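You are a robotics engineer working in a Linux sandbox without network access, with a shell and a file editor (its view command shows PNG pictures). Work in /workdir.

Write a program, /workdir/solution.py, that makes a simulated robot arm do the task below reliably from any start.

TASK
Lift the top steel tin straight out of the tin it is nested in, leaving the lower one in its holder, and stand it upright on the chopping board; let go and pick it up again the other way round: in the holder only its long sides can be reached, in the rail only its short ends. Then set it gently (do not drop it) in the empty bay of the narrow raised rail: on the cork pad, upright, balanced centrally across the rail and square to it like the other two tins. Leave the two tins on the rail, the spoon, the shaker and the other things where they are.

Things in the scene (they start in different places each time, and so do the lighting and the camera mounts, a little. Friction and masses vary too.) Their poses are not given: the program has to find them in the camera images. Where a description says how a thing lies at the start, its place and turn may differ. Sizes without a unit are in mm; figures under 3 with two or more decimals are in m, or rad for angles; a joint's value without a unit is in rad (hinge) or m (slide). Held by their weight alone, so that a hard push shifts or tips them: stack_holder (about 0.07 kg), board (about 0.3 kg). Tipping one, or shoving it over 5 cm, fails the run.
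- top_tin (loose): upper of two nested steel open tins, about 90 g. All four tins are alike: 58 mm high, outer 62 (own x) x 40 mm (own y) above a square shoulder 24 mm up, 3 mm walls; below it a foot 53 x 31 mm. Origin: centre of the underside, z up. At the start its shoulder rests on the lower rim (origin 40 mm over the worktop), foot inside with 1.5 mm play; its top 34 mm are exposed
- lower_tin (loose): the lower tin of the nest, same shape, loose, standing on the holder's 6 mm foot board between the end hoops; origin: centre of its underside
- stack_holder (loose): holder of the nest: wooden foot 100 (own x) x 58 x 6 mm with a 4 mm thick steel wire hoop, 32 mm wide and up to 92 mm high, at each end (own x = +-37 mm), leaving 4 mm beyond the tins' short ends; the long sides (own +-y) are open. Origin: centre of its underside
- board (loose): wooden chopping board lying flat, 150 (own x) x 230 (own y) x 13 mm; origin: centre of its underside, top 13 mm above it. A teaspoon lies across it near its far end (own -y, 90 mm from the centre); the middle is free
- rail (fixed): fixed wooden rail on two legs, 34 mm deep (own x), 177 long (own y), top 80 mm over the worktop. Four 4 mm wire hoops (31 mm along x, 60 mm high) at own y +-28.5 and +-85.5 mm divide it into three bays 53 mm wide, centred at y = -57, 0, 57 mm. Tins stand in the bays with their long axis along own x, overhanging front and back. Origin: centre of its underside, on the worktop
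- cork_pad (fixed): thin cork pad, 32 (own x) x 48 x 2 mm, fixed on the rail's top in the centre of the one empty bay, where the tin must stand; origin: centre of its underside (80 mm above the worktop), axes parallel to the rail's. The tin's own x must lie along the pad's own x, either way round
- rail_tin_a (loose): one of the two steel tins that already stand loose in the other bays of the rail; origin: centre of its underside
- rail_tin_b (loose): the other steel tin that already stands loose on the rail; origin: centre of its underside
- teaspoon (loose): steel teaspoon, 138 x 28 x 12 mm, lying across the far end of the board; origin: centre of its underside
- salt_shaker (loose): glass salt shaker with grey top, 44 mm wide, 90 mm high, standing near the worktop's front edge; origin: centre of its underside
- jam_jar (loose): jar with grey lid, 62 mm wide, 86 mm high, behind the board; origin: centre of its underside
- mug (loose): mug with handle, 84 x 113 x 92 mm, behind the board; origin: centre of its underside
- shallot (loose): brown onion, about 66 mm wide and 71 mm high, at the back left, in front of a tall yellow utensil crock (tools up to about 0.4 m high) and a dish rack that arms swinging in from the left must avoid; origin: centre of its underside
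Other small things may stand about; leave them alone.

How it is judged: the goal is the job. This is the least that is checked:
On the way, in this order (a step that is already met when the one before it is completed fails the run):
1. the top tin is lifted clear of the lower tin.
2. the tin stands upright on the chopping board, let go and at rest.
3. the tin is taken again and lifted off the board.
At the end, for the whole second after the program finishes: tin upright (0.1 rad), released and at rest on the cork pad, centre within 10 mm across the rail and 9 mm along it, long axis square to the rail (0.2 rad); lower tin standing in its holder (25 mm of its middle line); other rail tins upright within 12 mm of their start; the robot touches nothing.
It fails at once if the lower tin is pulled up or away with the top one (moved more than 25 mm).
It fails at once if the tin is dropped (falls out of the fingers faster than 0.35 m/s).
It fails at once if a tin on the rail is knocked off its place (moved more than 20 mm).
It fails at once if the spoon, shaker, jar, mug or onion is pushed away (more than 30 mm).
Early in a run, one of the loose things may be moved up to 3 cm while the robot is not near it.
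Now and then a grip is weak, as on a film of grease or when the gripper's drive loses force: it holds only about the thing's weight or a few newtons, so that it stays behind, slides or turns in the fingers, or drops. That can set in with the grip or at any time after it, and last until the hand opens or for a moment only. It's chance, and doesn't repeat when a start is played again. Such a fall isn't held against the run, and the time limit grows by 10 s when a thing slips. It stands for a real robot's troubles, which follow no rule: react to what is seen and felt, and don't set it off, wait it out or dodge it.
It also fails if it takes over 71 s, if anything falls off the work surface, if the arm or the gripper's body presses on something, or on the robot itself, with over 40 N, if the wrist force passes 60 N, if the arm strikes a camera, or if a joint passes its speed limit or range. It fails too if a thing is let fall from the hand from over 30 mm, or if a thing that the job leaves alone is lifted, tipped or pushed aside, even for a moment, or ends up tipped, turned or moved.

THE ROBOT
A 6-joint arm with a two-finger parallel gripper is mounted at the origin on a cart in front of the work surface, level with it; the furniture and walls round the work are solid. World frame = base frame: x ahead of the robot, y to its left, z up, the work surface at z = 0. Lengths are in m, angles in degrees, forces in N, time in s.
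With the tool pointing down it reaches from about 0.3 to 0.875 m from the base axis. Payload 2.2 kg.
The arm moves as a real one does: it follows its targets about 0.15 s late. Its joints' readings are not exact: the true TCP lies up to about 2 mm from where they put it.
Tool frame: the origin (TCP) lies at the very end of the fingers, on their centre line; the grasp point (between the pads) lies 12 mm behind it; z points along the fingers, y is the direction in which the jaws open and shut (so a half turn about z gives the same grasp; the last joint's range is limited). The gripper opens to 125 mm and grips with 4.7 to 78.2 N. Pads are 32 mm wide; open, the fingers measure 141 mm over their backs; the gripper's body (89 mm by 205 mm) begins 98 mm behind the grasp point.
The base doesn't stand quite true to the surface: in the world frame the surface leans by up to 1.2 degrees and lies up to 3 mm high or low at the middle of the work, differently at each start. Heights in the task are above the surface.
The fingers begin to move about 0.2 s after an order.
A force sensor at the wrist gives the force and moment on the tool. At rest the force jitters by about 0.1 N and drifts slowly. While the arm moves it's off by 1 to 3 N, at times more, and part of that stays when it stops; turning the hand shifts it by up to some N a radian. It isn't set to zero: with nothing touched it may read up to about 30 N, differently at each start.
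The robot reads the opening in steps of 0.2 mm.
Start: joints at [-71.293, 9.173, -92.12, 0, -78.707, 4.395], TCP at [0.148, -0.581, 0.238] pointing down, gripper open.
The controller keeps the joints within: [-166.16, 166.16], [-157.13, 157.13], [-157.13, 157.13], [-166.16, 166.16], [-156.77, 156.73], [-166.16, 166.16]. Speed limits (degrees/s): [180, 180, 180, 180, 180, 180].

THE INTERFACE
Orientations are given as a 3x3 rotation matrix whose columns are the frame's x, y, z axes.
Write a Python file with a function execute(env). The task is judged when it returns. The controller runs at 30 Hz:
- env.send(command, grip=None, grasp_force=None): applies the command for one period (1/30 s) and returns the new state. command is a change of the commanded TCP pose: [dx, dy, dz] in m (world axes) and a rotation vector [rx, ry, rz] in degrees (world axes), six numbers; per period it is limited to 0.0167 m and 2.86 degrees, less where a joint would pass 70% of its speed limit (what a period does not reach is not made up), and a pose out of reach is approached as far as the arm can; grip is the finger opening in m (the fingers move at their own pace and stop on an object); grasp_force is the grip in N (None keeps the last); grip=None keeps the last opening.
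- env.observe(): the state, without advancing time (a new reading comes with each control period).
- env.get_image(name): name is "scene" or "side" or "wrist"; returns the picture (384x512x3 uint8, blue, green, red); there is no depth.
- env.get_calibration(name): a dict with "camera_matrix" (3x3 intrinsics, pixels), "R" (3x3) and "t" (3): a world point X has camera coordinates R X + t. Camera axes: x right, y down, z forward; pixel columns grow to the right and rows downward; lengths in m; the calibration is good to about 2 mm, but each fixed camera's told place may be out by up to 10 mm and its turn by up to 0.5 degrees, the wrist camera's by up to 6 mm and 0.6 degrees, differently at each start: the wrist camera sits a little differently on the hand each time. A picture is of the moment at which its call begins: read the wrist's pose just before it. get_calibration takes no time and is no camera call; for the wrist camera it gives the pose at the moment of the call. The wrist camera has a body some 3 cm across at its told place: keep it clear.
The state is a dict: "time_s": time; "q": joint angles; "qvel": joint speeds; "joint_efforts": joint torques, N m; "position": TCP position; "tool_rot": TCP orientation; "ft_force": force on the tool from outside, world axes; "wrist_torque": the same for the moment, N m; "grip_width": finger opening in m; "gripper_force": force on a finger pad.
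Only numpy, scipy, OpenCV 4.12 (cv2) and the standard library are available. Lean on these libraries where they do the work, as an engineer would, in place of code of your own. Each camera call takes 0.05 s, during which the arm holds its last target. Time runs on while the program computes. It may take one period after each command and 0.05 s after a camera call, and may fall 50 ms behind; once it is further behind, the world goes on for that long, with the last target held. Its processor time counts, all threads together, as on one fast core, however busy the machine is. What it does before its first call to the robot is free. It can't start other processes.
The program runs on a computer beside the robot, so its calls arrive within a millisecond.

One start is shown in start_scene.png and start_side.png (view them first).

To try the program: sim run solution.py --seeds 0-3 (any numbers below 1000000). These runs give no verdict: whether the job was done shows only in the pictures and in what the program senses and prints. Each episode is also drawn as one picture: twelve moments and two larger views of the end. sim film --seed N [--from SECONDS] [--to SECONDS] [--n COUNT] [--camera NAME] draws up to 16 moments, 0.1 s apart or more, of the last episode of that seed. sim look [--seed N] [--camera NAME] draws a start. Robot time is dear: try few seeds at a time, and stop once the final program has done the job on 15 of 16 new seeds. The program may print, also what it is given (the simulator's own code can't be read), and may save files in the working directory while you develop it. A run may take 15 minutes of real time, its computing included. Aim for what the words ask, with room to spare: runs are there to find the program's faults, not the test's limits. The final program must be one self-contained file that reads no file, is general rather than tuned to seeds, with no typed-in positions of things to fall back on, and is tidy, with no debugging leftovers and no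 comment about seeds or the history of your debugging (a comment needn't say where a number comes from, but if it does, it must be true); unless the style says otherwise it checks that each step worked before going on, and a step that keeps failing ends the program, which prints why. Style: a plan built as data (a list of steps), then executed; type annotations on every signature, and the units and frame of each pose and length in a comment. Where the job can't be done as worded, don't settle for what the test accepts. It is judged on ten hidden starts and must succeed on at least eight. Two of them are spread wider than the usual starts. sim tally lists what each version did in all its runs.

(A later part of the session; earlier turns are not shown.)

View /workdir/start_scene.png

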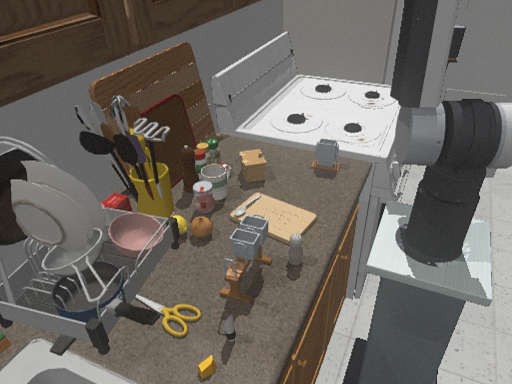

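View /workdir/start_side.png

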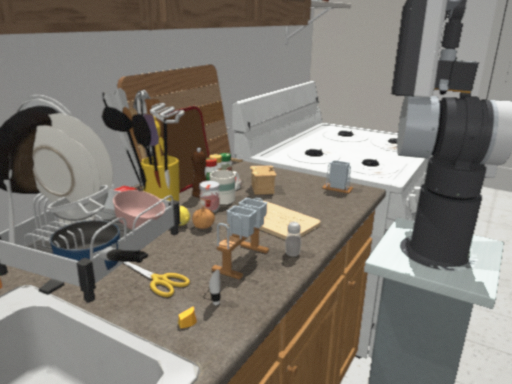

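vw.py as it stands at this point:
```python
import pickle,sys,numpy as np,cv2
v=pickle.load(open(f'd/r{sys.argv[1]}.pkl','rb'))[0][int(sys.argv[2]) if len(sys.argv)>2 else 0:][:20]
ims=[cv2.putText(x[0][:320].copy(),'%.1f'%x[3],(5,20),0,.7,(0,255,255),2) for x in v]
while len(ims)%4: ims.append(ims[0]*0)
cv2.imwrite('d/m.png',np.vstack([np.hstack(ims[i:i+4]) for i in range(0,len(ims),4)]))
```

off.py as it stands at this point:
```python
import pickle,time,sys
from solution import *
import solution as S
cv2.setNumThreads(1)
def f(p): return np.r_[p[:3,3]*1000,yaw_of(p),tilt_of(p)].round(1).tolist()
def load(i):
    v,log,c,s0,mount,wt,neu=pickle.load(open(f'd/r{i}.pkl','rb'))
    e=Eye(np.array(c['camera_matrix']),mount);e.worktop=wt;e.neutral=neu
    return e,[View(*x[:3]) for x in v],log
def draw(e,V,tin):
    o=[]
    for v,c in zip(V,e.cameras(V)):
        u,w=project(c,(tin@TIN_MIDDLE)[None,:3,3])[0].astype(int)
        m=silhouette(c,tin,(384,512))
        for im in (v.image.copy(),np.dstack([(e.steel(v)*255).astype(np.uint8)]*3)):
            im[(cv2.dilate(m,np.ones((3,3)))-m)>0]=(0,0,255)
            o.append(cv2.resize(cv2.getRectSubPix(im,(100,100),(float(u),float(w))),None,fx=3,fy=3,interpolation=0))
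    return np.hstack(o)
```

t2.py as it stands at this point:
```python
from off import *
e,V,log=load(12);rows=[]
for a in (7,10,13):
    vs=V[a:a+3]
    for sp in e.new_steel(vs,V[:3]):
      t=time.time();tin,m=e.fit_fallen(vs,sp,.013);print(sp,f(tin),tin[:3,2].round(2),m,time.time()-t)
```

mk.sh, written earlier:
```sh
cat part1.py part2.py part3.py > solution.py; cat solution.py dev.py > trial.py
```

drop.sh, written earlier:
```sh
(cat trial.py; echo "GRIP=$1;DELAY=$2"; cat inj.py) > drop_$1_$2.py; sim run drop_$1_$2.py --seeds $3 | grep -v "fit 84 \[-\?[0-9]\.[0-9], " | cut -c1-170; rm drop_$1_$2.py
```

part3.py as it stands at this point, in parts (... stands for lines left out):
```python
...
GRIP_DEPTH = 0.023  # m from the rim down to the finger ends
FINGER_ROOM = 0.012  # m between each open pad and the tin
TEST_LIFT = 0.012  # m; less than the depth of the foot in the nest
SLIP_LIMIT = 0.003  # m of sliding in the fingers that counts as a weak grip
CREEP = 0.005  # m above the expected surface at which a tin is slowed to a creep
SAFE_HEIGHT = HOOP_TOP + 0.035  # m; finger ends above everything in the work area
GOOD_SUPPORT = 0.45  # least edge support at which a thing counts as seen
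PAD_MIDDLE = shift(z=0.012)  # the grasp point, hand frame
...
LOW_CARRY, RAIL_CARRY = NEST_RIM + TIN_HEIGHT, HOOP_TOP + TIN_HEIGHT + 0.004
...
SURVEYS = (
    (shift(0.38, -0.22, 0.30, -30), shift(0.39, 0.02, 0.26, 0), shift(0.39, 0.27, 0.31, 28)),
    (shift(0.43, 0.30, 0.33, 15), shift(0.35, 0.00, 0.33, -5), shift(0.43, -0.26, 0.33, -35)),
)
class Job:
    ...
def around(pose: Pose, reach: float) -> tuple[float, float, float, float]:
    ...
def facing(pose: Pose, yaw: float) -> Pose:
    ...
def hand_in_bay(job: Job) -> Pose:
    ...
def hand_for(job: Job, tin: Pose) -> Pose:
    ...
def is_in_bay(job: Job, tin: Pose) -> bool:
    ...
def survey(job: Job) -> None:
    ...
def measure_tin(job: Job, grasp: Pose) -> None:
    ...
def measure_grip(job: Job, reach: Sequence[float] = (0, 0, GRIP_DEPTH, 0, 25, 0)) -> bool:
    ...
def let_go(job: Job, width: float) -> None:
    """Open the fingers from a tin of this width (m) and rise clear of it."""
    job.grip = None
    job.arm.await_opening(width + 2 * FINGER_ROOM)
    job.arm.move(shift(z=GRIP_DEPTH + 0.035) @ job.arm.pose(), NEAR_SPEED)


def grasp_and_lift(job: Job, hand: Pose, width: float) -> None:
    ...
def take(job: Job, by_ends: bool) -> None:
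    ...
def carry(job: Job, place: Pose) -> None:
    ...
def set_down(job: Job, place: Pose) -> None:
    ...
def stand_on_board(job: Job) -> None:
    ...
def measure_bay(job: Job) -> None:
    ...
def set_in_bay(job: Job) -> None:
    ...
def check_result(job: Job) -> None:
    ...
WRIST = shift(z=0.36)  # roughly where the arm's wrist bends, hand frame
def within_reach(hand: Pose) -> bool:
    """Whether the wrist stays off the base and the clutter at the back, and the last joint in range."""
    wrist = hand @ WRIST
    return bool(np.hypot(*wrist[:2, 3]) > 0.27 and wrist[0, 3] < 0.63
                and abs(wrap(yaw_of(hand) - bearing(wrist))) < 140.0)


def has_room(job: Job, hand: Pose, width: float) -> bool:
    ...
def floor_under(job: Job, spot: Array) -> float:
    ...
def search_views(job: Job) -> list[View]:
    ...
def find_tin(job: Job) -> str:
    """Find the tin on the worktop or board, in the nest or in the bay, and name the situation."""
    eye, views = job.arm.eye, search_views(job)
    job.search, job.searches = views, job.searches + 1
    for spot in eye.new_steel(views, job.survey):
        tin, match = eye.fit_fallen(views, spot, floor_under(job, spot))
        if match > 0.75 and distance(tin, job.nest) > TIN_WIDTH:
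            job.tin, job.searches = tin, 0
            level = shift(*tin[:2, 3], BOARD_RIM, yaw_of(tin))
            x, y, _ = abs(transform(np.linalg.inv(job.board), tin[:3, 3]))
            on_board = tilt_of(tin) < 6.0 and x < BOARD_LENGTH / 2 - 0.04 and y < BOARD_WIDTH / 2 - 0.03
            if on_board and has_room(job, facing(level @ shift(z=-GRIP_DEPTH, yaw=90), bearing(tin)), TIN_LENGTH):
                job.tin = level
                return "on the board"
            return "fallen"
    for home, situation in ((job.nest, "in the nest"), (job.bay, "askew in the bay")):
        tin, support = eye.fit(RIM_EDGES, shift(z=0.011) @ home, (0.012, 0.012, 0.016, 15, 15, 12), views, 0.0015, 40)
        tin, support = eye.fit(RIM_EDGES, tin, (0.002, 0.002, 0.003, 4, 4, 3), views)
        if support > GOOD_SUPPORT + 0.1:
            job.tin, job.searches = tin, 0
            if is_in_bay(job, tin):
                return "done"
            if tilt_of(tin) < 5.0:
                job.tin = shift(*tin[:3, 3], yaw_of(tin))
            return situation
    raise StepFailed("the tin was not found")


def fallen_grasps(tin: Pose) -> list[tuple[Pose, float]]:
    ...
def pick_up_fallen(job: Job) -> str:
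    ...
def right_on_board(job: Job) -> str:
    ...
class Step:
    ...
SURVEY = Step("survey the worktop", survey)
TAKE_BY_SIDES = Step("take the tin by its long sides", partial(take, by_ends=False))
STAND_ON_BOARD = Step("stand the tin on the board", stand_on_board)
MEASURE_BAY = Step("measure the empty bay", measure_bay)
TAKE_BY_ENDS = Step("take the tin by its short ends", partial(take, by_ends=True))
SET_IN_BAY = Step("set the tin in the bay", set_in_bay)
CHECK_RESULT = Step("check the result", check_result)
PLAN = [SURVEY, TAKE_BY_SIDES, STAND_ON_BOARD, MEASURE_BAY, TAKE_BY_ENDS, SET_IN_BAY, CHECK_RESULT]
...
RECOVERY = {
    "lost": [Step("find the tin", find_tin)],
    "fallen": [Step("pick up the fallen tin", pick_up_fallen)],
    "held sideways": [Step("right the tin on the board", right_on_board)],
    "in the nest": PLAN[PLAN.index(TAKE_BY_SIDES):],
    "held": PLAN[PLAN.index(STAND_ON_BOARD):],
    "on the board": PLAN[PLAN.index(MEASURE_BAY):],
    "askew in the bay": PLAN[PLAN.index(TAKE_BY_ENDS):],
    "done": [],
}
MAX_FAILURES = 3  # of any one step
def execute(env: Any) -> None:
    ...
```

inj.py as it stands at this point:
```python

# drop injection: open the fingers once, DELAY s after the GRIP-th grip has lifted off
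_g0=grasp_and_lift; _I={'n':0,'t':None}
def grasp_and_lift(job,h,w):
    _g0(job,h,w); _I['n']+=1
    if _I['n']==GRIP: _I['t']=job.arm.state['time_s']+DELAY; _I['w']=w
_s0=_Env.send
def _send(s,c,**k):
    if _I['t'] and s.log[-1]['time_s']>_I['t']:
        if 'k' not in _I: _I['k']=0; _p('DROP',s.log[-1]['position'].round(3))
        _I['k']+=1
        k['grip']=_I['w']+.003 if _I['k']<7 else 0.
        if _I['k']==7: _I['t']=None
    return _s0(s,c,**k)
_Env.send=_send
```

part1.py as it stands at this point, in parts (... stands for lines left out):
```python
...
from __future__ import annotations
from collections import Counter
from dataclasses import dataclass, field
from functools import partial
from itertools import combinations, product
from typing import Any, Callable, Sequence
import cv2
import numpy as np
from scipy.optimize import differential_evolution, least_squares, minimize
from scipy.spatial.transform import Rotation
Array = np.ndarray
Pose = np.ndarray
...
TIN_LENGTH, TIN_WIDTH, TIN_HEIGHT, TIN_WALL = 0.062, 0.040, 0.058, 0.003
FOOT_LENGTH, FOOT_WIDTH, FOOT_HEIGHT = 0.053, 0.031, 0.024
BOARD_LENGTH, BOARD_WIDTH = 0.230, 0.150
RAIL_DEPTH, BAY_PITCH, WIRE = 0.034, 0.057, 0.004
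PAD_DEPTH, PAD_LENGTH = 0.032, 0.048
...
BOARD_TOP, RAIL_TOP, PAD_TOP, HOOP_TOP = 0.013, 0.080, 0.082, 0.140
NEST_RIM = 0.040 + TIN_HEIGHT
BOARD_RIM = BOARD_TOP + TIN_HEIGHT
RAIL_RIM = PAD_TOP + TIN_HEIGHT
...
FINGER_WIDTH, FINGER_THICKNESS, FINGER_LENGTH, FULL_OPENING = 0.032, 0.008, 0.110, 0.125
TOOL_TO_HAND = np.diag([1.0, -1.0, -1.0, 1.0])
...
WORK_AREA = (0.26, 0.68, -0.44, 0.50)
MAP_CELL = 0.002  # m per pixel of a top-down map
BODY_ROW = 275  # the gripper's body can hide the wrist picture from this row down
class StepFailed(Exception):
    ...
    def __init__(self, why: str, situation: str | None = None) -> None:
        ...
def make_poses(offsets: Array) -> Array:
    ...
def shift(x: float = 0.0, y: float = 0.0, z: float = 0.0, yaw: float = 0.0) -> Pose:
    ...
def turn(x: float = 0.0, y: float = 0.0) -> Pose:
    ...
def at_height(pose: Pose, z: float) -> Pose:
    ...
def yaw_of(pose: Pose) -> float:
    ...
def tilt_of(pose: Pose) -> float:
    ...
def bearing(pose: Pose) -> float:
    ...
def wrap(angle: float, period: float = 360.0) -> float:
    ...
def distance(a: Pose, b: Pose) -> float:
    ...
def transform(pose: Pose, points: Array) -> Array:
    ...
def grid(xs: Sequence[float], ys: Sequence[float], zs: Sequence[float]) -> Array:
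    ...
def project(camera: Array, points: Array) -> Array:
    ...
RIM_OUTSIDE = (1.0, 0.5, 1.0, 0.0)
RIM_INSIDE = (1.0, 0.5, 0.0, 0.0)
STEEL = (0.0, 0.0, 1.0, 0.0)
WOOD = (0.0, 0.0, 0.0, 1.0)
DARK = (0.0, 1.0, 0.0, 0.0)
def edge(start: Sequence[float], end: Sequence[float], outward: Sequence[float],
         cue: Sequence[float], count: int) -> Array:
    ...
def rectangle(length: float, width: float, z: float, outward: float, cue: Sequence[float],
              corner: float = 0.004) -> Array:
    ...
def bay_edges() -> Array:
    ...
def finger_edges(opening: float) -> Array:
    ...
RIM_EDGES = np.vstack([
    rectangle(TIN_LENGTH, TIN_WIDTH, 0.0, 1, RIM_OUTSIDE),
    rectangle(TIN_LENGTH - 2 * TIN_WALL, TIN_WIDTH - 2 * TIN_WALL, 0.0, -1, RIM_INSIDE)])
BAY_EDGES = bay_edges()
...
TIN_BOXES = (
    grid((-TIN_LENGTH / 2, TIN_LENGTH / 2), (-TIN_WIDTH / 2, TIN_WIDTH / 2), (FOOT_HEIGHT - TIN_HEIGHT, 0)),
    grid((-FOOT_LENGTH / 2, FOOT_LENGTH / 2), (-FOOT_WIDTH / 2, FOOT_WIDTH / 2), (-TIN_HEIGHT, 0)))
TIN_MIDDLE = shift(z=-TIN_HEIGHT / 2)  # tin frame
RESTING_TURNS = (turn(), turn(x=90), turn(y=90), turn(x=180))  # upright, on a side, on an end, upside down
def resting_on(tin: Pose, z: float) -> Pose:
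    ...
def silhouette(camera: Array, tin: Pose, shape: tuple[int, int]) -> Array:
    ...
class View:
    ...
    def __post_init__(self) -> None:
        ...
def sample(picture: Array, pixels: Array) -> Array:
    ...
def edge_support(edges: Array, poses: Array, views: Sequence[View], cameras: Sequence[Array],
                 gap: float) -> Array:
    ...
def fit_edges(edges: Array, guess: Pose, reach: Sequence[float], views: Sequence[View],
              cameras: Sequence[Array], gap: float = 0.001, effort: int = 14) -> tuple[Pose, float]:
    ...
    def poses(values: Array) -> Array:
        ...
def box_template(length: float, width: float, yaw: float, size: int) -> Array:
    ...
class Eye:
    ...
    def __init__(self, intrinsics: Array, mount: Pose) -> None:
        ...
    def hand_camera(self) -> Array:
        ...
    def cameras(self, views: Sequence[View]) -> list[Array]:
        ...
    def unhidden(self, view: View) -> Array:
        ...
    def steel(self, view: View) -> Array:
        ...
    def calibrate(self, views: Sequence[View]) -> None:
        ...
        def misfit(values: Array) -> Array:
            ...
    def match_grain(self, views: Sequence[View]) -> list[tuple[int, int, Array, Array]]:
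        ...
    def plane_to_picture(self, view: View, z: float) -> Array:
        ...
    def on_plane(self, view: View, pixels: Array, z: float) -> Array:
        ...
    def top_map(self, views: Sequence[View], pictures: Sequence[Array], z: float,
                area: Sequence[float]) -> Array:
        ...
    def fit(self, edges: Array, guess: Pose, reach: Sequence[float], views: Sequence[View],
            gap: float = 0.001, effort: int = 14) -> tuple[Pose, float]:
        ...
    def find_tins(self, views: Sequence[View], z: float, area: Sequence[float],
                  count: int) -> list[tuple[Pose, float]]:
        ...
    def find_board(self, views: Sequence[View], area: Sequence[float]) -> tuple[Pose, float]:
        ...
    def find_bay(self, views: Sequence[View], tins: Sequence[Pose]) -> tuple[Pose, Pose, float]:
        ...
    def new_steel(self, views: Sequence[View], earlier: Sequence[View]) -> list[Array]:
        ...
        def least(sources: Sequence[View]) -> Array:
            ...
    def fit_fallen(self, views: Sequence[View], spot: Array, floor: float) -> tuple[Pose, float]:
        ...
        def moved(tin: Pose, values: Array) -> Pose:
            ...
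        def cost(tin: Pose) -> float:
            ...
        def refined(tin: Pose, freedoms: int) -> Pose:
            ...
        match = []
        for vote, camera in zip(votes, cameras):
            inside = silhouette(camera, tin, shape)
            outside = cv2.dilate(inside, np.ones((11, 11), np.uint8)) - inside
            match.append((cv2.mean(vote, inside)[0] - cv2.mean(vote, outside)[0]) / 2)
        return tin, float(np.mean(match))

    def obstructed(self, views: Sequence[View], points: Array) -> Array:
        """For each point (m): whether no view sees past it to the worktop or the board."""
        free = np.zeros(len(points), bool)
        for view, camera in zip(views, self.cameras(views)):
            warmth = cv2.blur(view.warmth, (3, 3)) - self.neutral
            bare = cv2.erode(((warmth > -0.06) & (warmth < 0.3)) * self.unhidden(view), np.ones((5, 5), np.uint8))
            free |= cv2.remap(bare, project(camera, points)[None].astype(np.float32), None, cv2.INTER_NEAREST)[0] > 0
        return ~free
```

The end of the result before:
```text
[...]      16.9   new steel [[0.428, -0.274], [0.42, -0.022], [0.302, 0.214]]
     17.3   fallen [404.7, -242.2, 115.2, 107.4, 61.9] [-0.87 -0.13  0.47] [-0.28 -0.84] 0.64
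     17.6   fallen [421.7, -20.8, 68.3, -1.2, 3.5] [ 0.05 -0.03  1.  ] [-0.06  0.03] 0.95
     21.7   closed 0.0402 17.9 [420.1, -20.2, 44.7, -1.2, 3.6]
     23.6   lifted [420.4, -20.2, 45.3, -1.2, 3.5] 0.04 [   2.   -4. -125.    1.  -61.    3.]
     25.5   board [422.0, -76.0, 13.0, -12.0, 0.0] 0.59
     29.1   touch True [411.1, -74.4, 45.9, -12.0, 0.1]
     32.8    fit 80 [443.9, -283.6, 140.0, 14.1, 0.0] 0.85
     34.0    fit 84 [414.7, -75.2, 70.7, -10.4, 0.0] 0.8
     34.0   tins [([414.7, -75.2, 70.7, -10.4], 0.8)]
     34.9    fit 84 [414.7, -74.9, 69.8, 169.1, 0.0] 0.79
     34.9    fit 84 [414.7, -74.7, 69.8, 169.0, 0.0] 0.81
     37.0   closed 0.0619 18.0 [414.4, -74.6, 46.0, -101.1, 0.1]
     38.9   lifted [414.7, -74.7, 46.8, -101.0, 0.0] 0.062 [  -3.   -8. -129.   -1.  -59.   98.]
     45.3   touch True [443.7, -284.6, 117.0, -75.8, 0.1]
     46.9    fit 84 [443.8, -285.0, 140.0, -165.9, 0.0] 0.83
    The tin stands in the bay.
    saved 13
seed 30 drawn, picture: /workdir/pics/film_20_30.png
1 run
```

```bash
cd /workdir; python3 - <<'E'
s=open('part3.py').read()
a=s.index("    for spot in eye.new_steel");b=s.index("    for home, situation in")
s=s[:a]+'''    fits = [eye.fit_fallen(views, spot, floor_under(job, spot)) for spot in eye.new_steel(views, job.survey)]
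    for tin, match in sorted(fits, key=lambda fit: -fit[1]):
        underside = tin[2, 3] - resting_on(tin, 0.0)[2, 3]
        if match > 0.82 and underside < BOARD_TOP + 0.012 and distance(tin @ TIN_MIDDLE, job.nest) > TIN_WIDTH:
            job.tin, job.searches = tin, 0
            if tilt_of(tin) > 7.0:
                return "fallen"
            job.tin = shift(*tin[:2, 3], floor_under(job, tin[:2, 3]) + TIN_HEIGHT, yaw_of(tin))
            x, y, _ = abs(transform(np.linalg.inv(job.board), tin[:3, 3]))
            well_on_board = x < BOARD_LENGTH / 2 - 0.05 and y < BOARD_WIDTH / 2 - 0.03
            return "on the board" if well_on_board and has_room(job, *fallen_grasps(job.tin)[1]) else "fallen"
'''+s[b:]
open('part3.py','w').write(s)
s=open('inj.py').read()
s=s.replace("    _g0(job,h,w); _I['n']+=1\n","    global CARRY_SPEED\n    _g0(job,h,w); _I['n']+=1\n    CARRY_SPEED=FAST if _I['n']==GRIP else .22\n")
open('inj.py','w').write(s)
E
sed -i 's/DELAY=\$2"/DELAY=$2;FAST=${4:-.22}"/; s/| cut/| grep -v " tins " | cut/' drop.sh; sh mk.sh; sh drop.sh 1 1.15 30-32 .33
```

```text
seed 30: ran (66.18 s, 2.42 s of it while the program computed)
  peaks (forces smoothed over 0.04 s; joint_speed as a share of its limit): {'wrist_N': 7.65, 'joint_speed': 0.69}
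  printed:
      4.7   cal [85.2, -9.5, 202.1, -90.0, 164.9] [0.0, 0.0, -10.6, 0.0, 1.0]
      5.0   bay [442.9, -284.3, 140.0, 13.8, 0.0] 0.99
      5.4   board [420.0, -76.0, 13.0, -12.0, 0.0] 0.86
      6.6    fit 84 [460.6, 197.3, 97.5, -17.5, 0.0] 0.86
      7.5    fit 84 [460.6, 197.3, 97.1, -17.7, 0.0] 0.8
      7.5    fit 84 [460.6, 197.3, 97.1, -17.9, 0.0] 0.76
      9.5   closed 0.04 18.0 [460.9, 197.7, 74.0, -17.9, 0.1]
     11.4   lifted [460.6, 197.3, 74.1, -17.9, 0.0] 0.04 [  29.    2. -116.   -1.  -62.   48.]
     12.5 DROP [0.442 0.107 0.152]
    Could not stand the tin on the board: the tin slipped out of the fingers.
     16.2   new steel [[0.44, 0.074], [0.426, -0.278], [0.302, 0.216]]
     16.6   fallen [448.7, 101.4, 17.5, 159.9, 89.0] [0.34 0.94 0.02] [0.03 1.  ] 0.98
     16.9   fallen [429.1, -229.3, 136.7, 14.1, 1.4] [-0.    0.02  1.  ] [-0.   -0.02] 0.76
     17.1   fallen [311.5, 198.1, -3.7, 108.2, 169.4] [-0.01  0.18 -0.98] [0.18 0.05] 0.86
     22.0   closed 0.0621 18.0 [440.2, 79.8, 16.2, 69.9, 0.1]
     23.8   lifted [440.8, 79.8, 17.1, 69.9, 0.0] 0.062 [  17.   -1. -126.   -1.  -55.  -52.]
     31.3   touch True [412.1, -68.2, 29.0, 69.9, 0.0]
     37.9   closed 0.0621 18.0 [412.0, -68.4, 33.3, 69.9, 45.0]
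     39.7   lifted [412.3, -68.3, 34.0, 69.8, 45.0] 0.062 [  27.   24. -114.  -30.  -80.  -27.]
     47.4   touch True [416.3, -45.3, 52.4, -76.4, 44.1]
     50.6    fit 80 [444.1, -283.7, 140.0, 13.5, 0.0] 0.84
     51.9    fit 84 [414.4, -41.7, 69.5, 13.0, 0.0] 0.82
     52.8    fit 84 [414.4, -41.7, 69.9, -167.0, 0.0] 0.8
     52.8    fit 84 [414.2, -41.7, 69.9, -167.0, 0.0] 0.81
     54.8   closed 0.0619 18.0 [414.4, -42.1, 46.4, -77.0, 0.0]
     56.7   lifted [414.2, -41.7, 46.9, -77.0, 0.0] 0.062 [   1.   -9. -129.   -1.  -59.   79.]
     63.3   touch True [444.0, -284.7, 115.3, -76.5, 0.0]
     64.9    fit 84 [443.9, -284.4, 140.0, -166.4, 0.0] 0.84
    The tin stands in the bay.
    saved 14
seed 31: ran (70.5 s, 1.87 s of it while the program computed)
  peaks (forces smoothed over 0.04 s; joint_speed as a share of its limit): {'wrist_N': 5.39, 'joint_speed': 0.7}
  printed:
      4.8   cal [77.7, -6.9, 200.0, -89.6, 165.4] [0.0, 0.0, -12.4, -0.0, 1.2]
      5.0   bay [483.0, 264.8, 140.0, -9.5, 0.0] 0.63
      5.4   board [444.0, 126.0, 13.0, -12.0, 0.0] 0.87
      7.7    fit 84 [494.5, -288.6, 97.8, -1.8, 0.0] 0.89
      8.5    fit 84 [494.6, -288.5, 96.7, -1.7, 0.0] 0.83
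      8.5    fit 84 [494.6, -288.5, 96.7, -1.8, 0.0] 0.8
     10.6   closed 0.04 17.9 [495.2, -288.5, 73.6, -1.8, 0.0]
     12.5   lifted [494.6, -288.5, 73.7, -1.8, 0.0] 0.04 [ -26.   11. -106.    1.  -62.  -25.]
     13.6 DROP [ 0.482 -0.229  0.153]
    Could not stand the tin on the board: the tin slipped out of the fingers.
     17.4   new steel [[0.418, -0.044], [0.678, 0.108]]
     17.7   fallen [403.8, -19.7, 18.2, -148.5, 88.5] [-0.52  0.85  0.03] [0.02 1.  ] 0.97
     17.8   fallen [678.0, 115.5, 55.6, 145.4, 11.0] [-0.18  0.07  0.98] [-0.19 -0.04] 0.42
     23.7   closed 0.0621 18.0 [415.3, -39.4, 16.7, 121.5, 0.0]
     25.5   lifted [415.8, -39.3, 17.6, 121.5, 0.0] 0.062 [   1.   -6. -130.    0.  -55. -121.]
     35.8   touch True [432.5, 122.2, 30.1, -103.5, 0.1]
     42.4   closed 0.0621 18.0 [432.5, 122.2, 33.3, -103.5, 45.0]
     44.1   lifted [432.8, 122.2, 33.9, -103.5, 45.0] 0.062 [ -22.    6. -129.   51.  -65.   50.]
     50.4   touch True [440.8, 156.7, 54.7, -31.1, 43.6]
     55.1    fit 80 [484.3, 264.5, 140.0, -9.3, 0.0] 0.71
     56.8    fit 84 [438.4, 156.3, 71.3, 58.1, 0.0] 0.73
     57.7    fit 84 [438.4, 156.1, 71.1, 58.2, 0.0] 0.74
     57.7    fit 84 [438.4, 156.1, 71.1, 58.2, 0.0] 0.76
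     59.8   closed 0.0619 18.0 [437.4, 156.3, 47.2, 148.2, 0.0]
     61.7   lifted [438.4, 156.1, 48.1, 148.2, 0.0] 0.062 [  25.   -2. -123.   -0.  -58. -123.]
     67.5   touch True [484.4, 265.3, 116.5, 80.7, 0.0]
     69.1    fit 84 [484.1, 264.0, 140.0, -9.1, 0.0] 0.72
    The tin stands in the bay.
    saved 16
seed 32: ran (64.38 s, 2.38 s of it while the program computed)
  peaks (forces smoothed over 0.04 s; joint_speed as a share of its limit): {'wrist_N': 5.3, 'joint_speed': 0.6}
  printed:
      4.8   cal [80.4, -9.9, 197.7, -89.4, 165.4] [0.0, 0.0, -6.4, 0.0, 0.5]
      5.0   bay [522.0, -265.1, 140.0, 6.8, 0.0] 0.91
      5.4   board [424.0, 6.0, 13.0, 0.0, 0.0] 0.87
      6.6    fit 84 [419.8, 148.0, 100.1, -9.5, 0.0] 0.81
      7.5    fit 84 [419.5, 148.1, 98.3, -10.1, 0.0] 0.79
      7.5    fit 84 [419.6, 148.1, 98.3, -10.2, 0.0] 0.78
      9.5   closed 0.04 18.0 [420.1, 148.6, 75.2, -10.2, 0.1]
     11.4   lifted [419.6, 148.1, 75.3, -10.2, 0.0] 0.04 [  26.   -7. -124.   -0.  -63.   36.]
     12.6 DROP [0.417 0.067 0.155]
    Could not stand the tin on the board: the tin slipped out of the fingers.
     16.3   new steel [[0.444, -0.098], [0.538, -0.26], [0.434, -0.368]]
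     16.5   fallen [446.2, -127.9, 23.0, 4.1, 79.7] [ 0.07 -0.98  0.18] [-0.01  0.98] 0.97
     16.8   fallen [538.5, -224.8, 82.3, 98.8, 128.7] [ 0.75 -0.23 -0.62] [-0.48  0.62] 0.64
     17.2   fallen [358.1, -377.6, 15.5, -166.1, 107.8] [-0.13  0.94 -0.31] [-0.3  0.9] 0.23
     22.2   closed 0.0619 18.0 [444.0, -105.2, 18.0, -85.8, 0.0]
     24.0   lifted [444.6, -105.3, 18.9, -85.8, 0.0] 0.062 [  -8.   -0. -124.    0.  -55.   78.]
     30.8   touch True [414.1, 0.2, 33.0, -85.8, 0.0]
     37.4   closed 0.0621 18.0 [414.2, 0.2, 34.3, -85.9, 45.0]
     39.2   lifted [414.4, 0.1, 34.9, -85.8, 45.0] 0.062 [ -31.   20. -111.   36.  -80.   38.]
     45.1   touch True [413.8, 5.3, 53.0, -89.6, 34.8]
     48.5    fit 80 [523.9, -264.1, 140.0, 7.8, 0.0] 0.84
     49.9    fit 84 [413.7, 8.9, 71.3, 0.1, 0.0] 0.81
     50.8    fit 84 [413.7, 8.9, 71.2, -179.5, 0.0] 0.81
     50.8    fit 84 [413.5, 8.9, 71.2, -179.6, 0.0] 0.82
     52.8   closed 0.0619 18.0 [413.2, 8.6, 47.5, -89.6, 0.0]
     54.7   lifted [413.5, 8.9, 48.2, -89.6, 0.0] 0.062 [   8.   -9. -129.   -0.  -60.   97.]
     61.4   touch True [523.6, -265.2, 116.6, -82.2, 0.0]
     63.0    fit 84 [523.8, -264.4, 140.0, -172.0, 0.0] 0.84
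    The tin stands in the bay.
    saved 15
seed 30 drawn, picture: /workdir/pics/film_23_30.png
seed 31 drawn, picture: /workdir/pics/film_23_31.png
seed 32 drawn, picture: /workdir/pics/film_23_32.png
3 run
```

```bash
cd /workdir; sim film --seed 31 --from 20 --to 56 --n 16 --camera scene; python3 vw.py 14 7; python3 - <<'E'
import pickle,numpy as np
from scipy.optimize import least_squares
for i in (14,15,16):
    v,log,*_=pickle.load(open(f'd/r{i}.pkl','rb'))
    q=np.array([s['q'] for s in log]);qv=np.array([s['qvel'] for s in log]);print(q.min(0).round(),q.max(0).round(),abs(qv).max(0).round(),[round(log[k]['time_s'],1) for k in abs(qv).argmax(0)])
E
```

View /workdir/pics/part_1_31.png

View /workdir/d/m.png

```text
picture: /workdir/pics/part_1_31.png
[ -71.  -33. -136.  -46.  -92.  -72.] [ 40.  25. -93.   0. -51. 144.] [ 93.  59.  43.  75.  37. 124.] [50.0, 34.2, 50.2, 50.1, 34.2, 50.0]
[ -71.  -33. -131.  -31.  -92.   -5.] [ 40.  21. -93.  38. -52. 142.] [ 79.  54.  41.  80.  38. 107.] [47.8, 33.7, 48.0, 41.0, 33.7, 41.1]
[ -71.  -30. -145.  -60.  -86. -129.] [ 60.  13. -93.  54. -51. 135.] [ 85.  33.  32.  88.  27. 126.] [38.5, 0.7, 54.0, 46.3, 38.7, 53.8]
```

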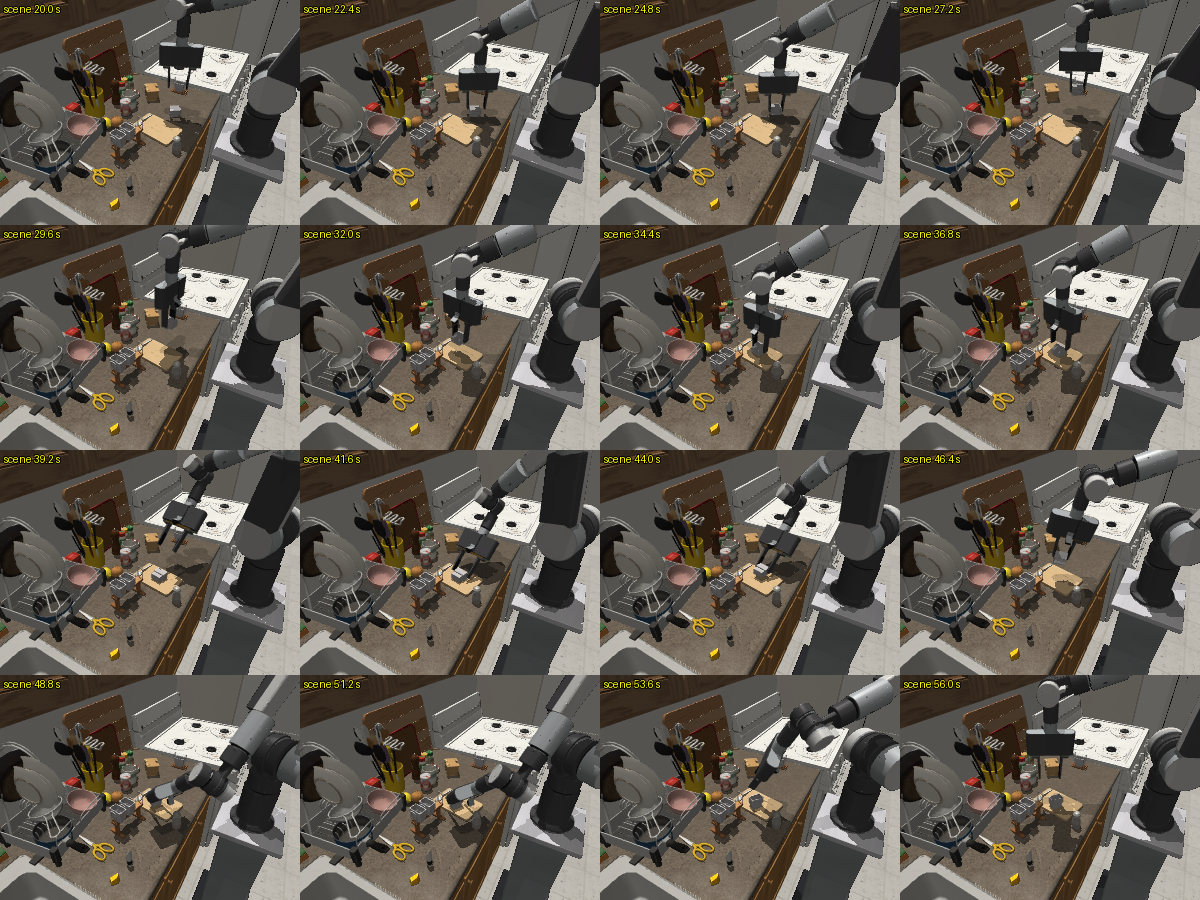

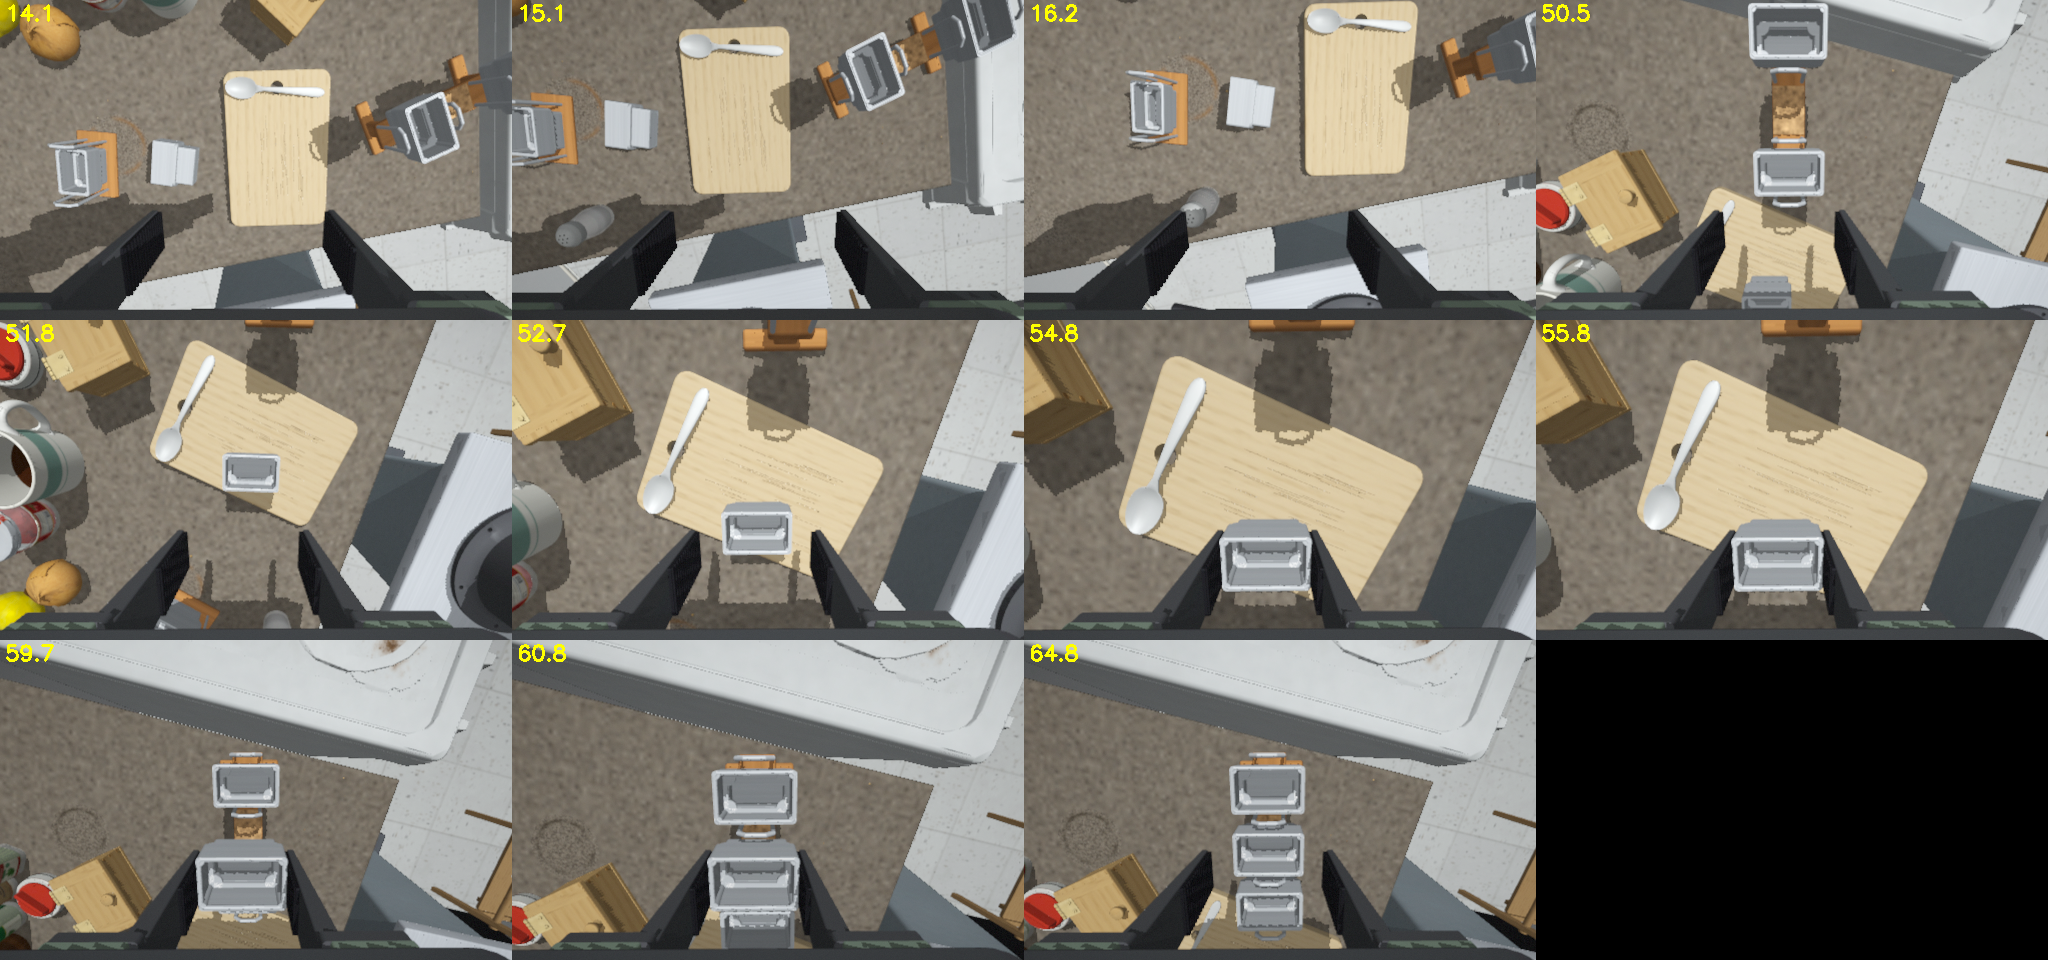

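```bash
cd /workdir; python3 - <<'E'
s=open('part1.py').read()
s=s.replace('''    def obstructed(self''','''    def shows_bare(self, views: Sequence[View], tin: Pose) -> bool:
        """Whether any of the views has mostly other things than steel within this tin's outline."""
        return any(cv2.mean((1.0 - self.steel(view)) * self.unhidden(view), silhouette(camera, tin, view.light.shape))[0] > 0.6
                   for view, camera in zip(views, self.cameras(views)))

    def obstructed(self''')
open('part1.py','w').write(s)
s=open('part3.py').read()
s=s.replace("        if match > 0.82 and underside < BOARD_TOP + 0.012 and distance(tin @ TIN_MIDDLE, job.nest) > TIN_WIDTH:","        newcomer = eye.shows_bare(job.survey, tin) and distance(tin @ TIN_MIDDLE, job.nest) > TIN_WIDTH\n        if match > 0.75 and underside < BOARD_TOP + 0.012 and newcomer:")
s=s.replace("np.hypot(*wrist[:2, 3]) > 0.27","np.hypot(*wrist[:2, 3]) > 0.29")
s=s.replace("job.arm.move(shift(z=GRIP_DEPTH + 0.035) @ job.arm.pose(), NEAR_SPEED)","job.arm.move(shift(z=GRIP_DEPTH + 0.035) @ job.arm.pose(), 1.5 * NEAR_SPEED)")
open('part3.py','w').write(s)
E
sh mk.sh; cat > t2.py <<'E'
from off import *
for r in (14,15,16):
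    e,V,log=load(r);vs=V[7:10]
    for sp in e.new_steel(vs,V[:3]):
      tin,m=e.fit_fallen(vs,sp,.0);print(sp,f(tin),round(m,2),e.shows_bare(V[:3],tin))
E
python3 t2.py; sh drop.sh 1 0.35 33 > a.txt & sh drop.sh 2 1.8 34 > b.txt & sh drop.sh 2 3.7 35 > c.txt; wait; for f in a b c; do head -2 $f.txt; sed -n '/DROP/,$p' $f.txt; done
```

```text
[0.44  0.074] [448.7, 101.4, 17.5, 159.9, 89.0] 0.98 True
[ 0.426 -0.278] [429.1, -229.3, 136.7, 14.1, 1.4] 0.76 False
[0.302 0.216] [311.5, 198.1, -3.7, 108.2, 169.4] 0.86 True
[ 0.444 -0.098] [446.2, -127.9, 23.0, 4.1, 79.7] 0.97 True
[ 0.538 -0.26 ] [538.5, -224.8, 82.3, 98.8, 128.7] 0.64 False
[ 0.434 -0.368] [358.1, -377.6, 15.5, -166.1, 107.8] 0.23 False
[ 0.418 -0.044] [403.8, -19.7, 18.2, -148.5, 88.5] 0.97 True
[0.678 0.108] [678.0, 115.5, 55.6, 145.4, 11.0] 0.42 True
seed 33: ran (47.73 s, 1.25 s of it while the program computed)
  peaks (forces smoothed over 0.04 s; joint_speed as a share of its limit): {'wrist_N': 5.81, 'joint_speed': 0.39}
     12.7 DROP [ 0.406 -0.244  0.119]
    Could not stand the tin on the board: the tin slipped out of the fingers.
     16.4   new steel [[0.302, 0.226]]
     16.5   fallen [306.2, 228.6, 29.9, -163.2, 90.1] [-0.19  0.98 -0.  ] [-1.    0.01] 0.66
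     16.6    fit 84 [407.1, -239.3, 96.8, -13.3, 1.5] 0.85
     16.6    fit 84 [407.1, -239.2, 96.8, -13.4, 0.7] 0.82
     17.6    fit 84 [407.2, -239.1, 96.9, -13.6, 0.0] 0.88
     18.5    fit 84 [407.3, -239.1, 96.7, -13.9, 0.0] 0.82
     18.5    fit 84 [407.4, -238.9, 96.7, -14.2, 0.0] 0.78
     20.6   closed 0.04 18.0 [408.1, -238.6, 73.4, -14.2, 0.0]
     22.4   lifted [407.4, -238.9, 73.7, -14.2, 0.0] 0.04 [ -24.   -1. -119.   -1.  -63.  -10.]
     25.4   board [486.0, 44.0, 13.0, -6.0, 0.0] 0.56
     28.9   touch True [476.6, 44.9, 46.9, -6.0, 0.0]
     33.0    fit 80 [409.0, 190.9, 140.0, 0.9, 0.0] 0.7
     34.1    fit 84 [476.8, 43.1, 69.3, -6.0, 0.0] 0.78
     35.0    fit 84 [476.8, 43.3, 69.6, -5.9, 0.0] 0.79
     35.0    fit 84 [476.7, 43.3, 69.6, -6.3, 0.0] 0.82
     37.1   closed 0.0619 18.0 [476.4, 43.8, 45.9, 83.7, 0.0]
     39.0   lifted [476.7, 43.3, 46.6, 83.7, 0.0] 0.062 [  11.    2. -118.   -0.  -60.  -73.]
     45.0   touch True [408.9, 190.9, 115.1, 90.9, 0.0]
     46.4    fit 84 [408.8, 191.0, 140.0, 0.8, 0.0] 0.83
    The tin stands in the bay.
    saved 18
seed 33 drawn, picture: /workdir/pics/film_26_33.png
1 run
seed 34: ran (45.58 s, 3.41 s of it while the program computed)
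  peaks (forces smoothed over 0.04 s; joint_speed as a share of its limit): {'wrist_N': 6.51, 'joint_speed': 0.54}
     30.3 DROP [0.46  0.106 0.197]
    Could not set the tin in the bay: the tin slipped out of the fingers.
     33.7   new steel [[0.472, 0.156], [0.49, 0.292]]
     34.1   fallen [469.1, 175.7, 129.6, -7.1, 149.2] [-0.45  0.25 -0.86] [-0.48 -0.17] 0.79
     34.6   fallen [519.0, 275.6, 114.7, 118.0, 90.6] [ 1.   -0.05 -0.01] [-1.    0.02] 0.59
     34.8    fit 84 [486.2, 209.7, 161.4, -8.4, 10.6] 0.42
     34.8    fit 84 [486.0, 209.7, 161.6, -8.8, 11.2] 0.38
    Could not find the tin: the tin was not found.
     39.3   new steel [[0.492, 0.268]]
     39.6   fallen [490.3, 278.4, 138.9, -5.1, 1.6] [0.03 0.01 1.  ] [-0.03 -0.01] 0.85
     39.8    fit 84 [422.4, -239.5, 99.3, 23.7, 13.9] 0.56
     39.8    fit 84 [422.1, -239.3, 98.2, 22.1, 12.1] 0.52
     40.0    fit 84 [481.0, 233.0, 150.7, -16.5, 14.9] 0.51
     40.1    fit 84 [480.8, 232.3, 151.6, -15.5, 14.5] 0.46
    Could not find the tin: the tin was not found.
     43.6   new steel [[0.482, 0.274]]
     43.8   fallen [490.8, 279.2, 133.0, -7.4, 17.4] [0.09 0.28 0.95] [-0.06 -0.29] 0.71
     44.0    fit 84 [421.6, -234.3, 93.1, 22.5, 17.9] 0.58
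     44.0    fit 84 [421.5, -234.3, 90.8, 20.2, 18.4] 0.54
     44.2    fit 84 [488.0, 232.1, 151.9, 1.9, 11.8] 0.46
     44.2    fit 84 [487.7, 233.9, 149.9, 1.3, 11.2] 0.42
    Could not find the tin: the tin was not found.
    Giving up: that step has failed 3 times.
    saved 19
seed 34 drawn, picture: /workdir/pics/film_24_34.png
1 run
seed 35: ran (46.88 s, 1.89 s of it while the program computed)
  peaks (forces smoothed over 0.04 s; joint_speed as a share of its limit): {'wrist_N': 30.37, 'joint_speed': 0.32}
     40.8 DROP [0.44  0.298 0.201]
    Could not set the tin in the bay: the tin slipped out of the fingers.
     44.6   new steel [[0.444, 0.302], [0.576, 0.08], [0.422, 0.364]]
     44.9   fallen [453.2, 327.4, 157.3, 104.7, 50.8] [ 0.74 -0.21  0.63] [0.53 0.56] 0.26
     45.1   fallen [569.8, 73.4, 2.0, 14.5, 174.1] [ 0.02  0.1  -0.99] [ 0.05 -0.09] 0.19
     45.4   fallen [420.8, 344.6, 139.6, -95.7, 127.4] [-0.48  0.63 -0.61] [-0.69  0.39] 0.29
     45.5    fit 84 [443.5, 302.9, 139.8, 17.8, 3.0] 0.79
     45.5    fit 84 [443.4, 302.6, 139.5, 17.8, 1.5] 0.78
    The tin stands in the bay.
    saved 17
seed 35 drawn, picture: /workdir/pics/film_25_35.png
1 run
```

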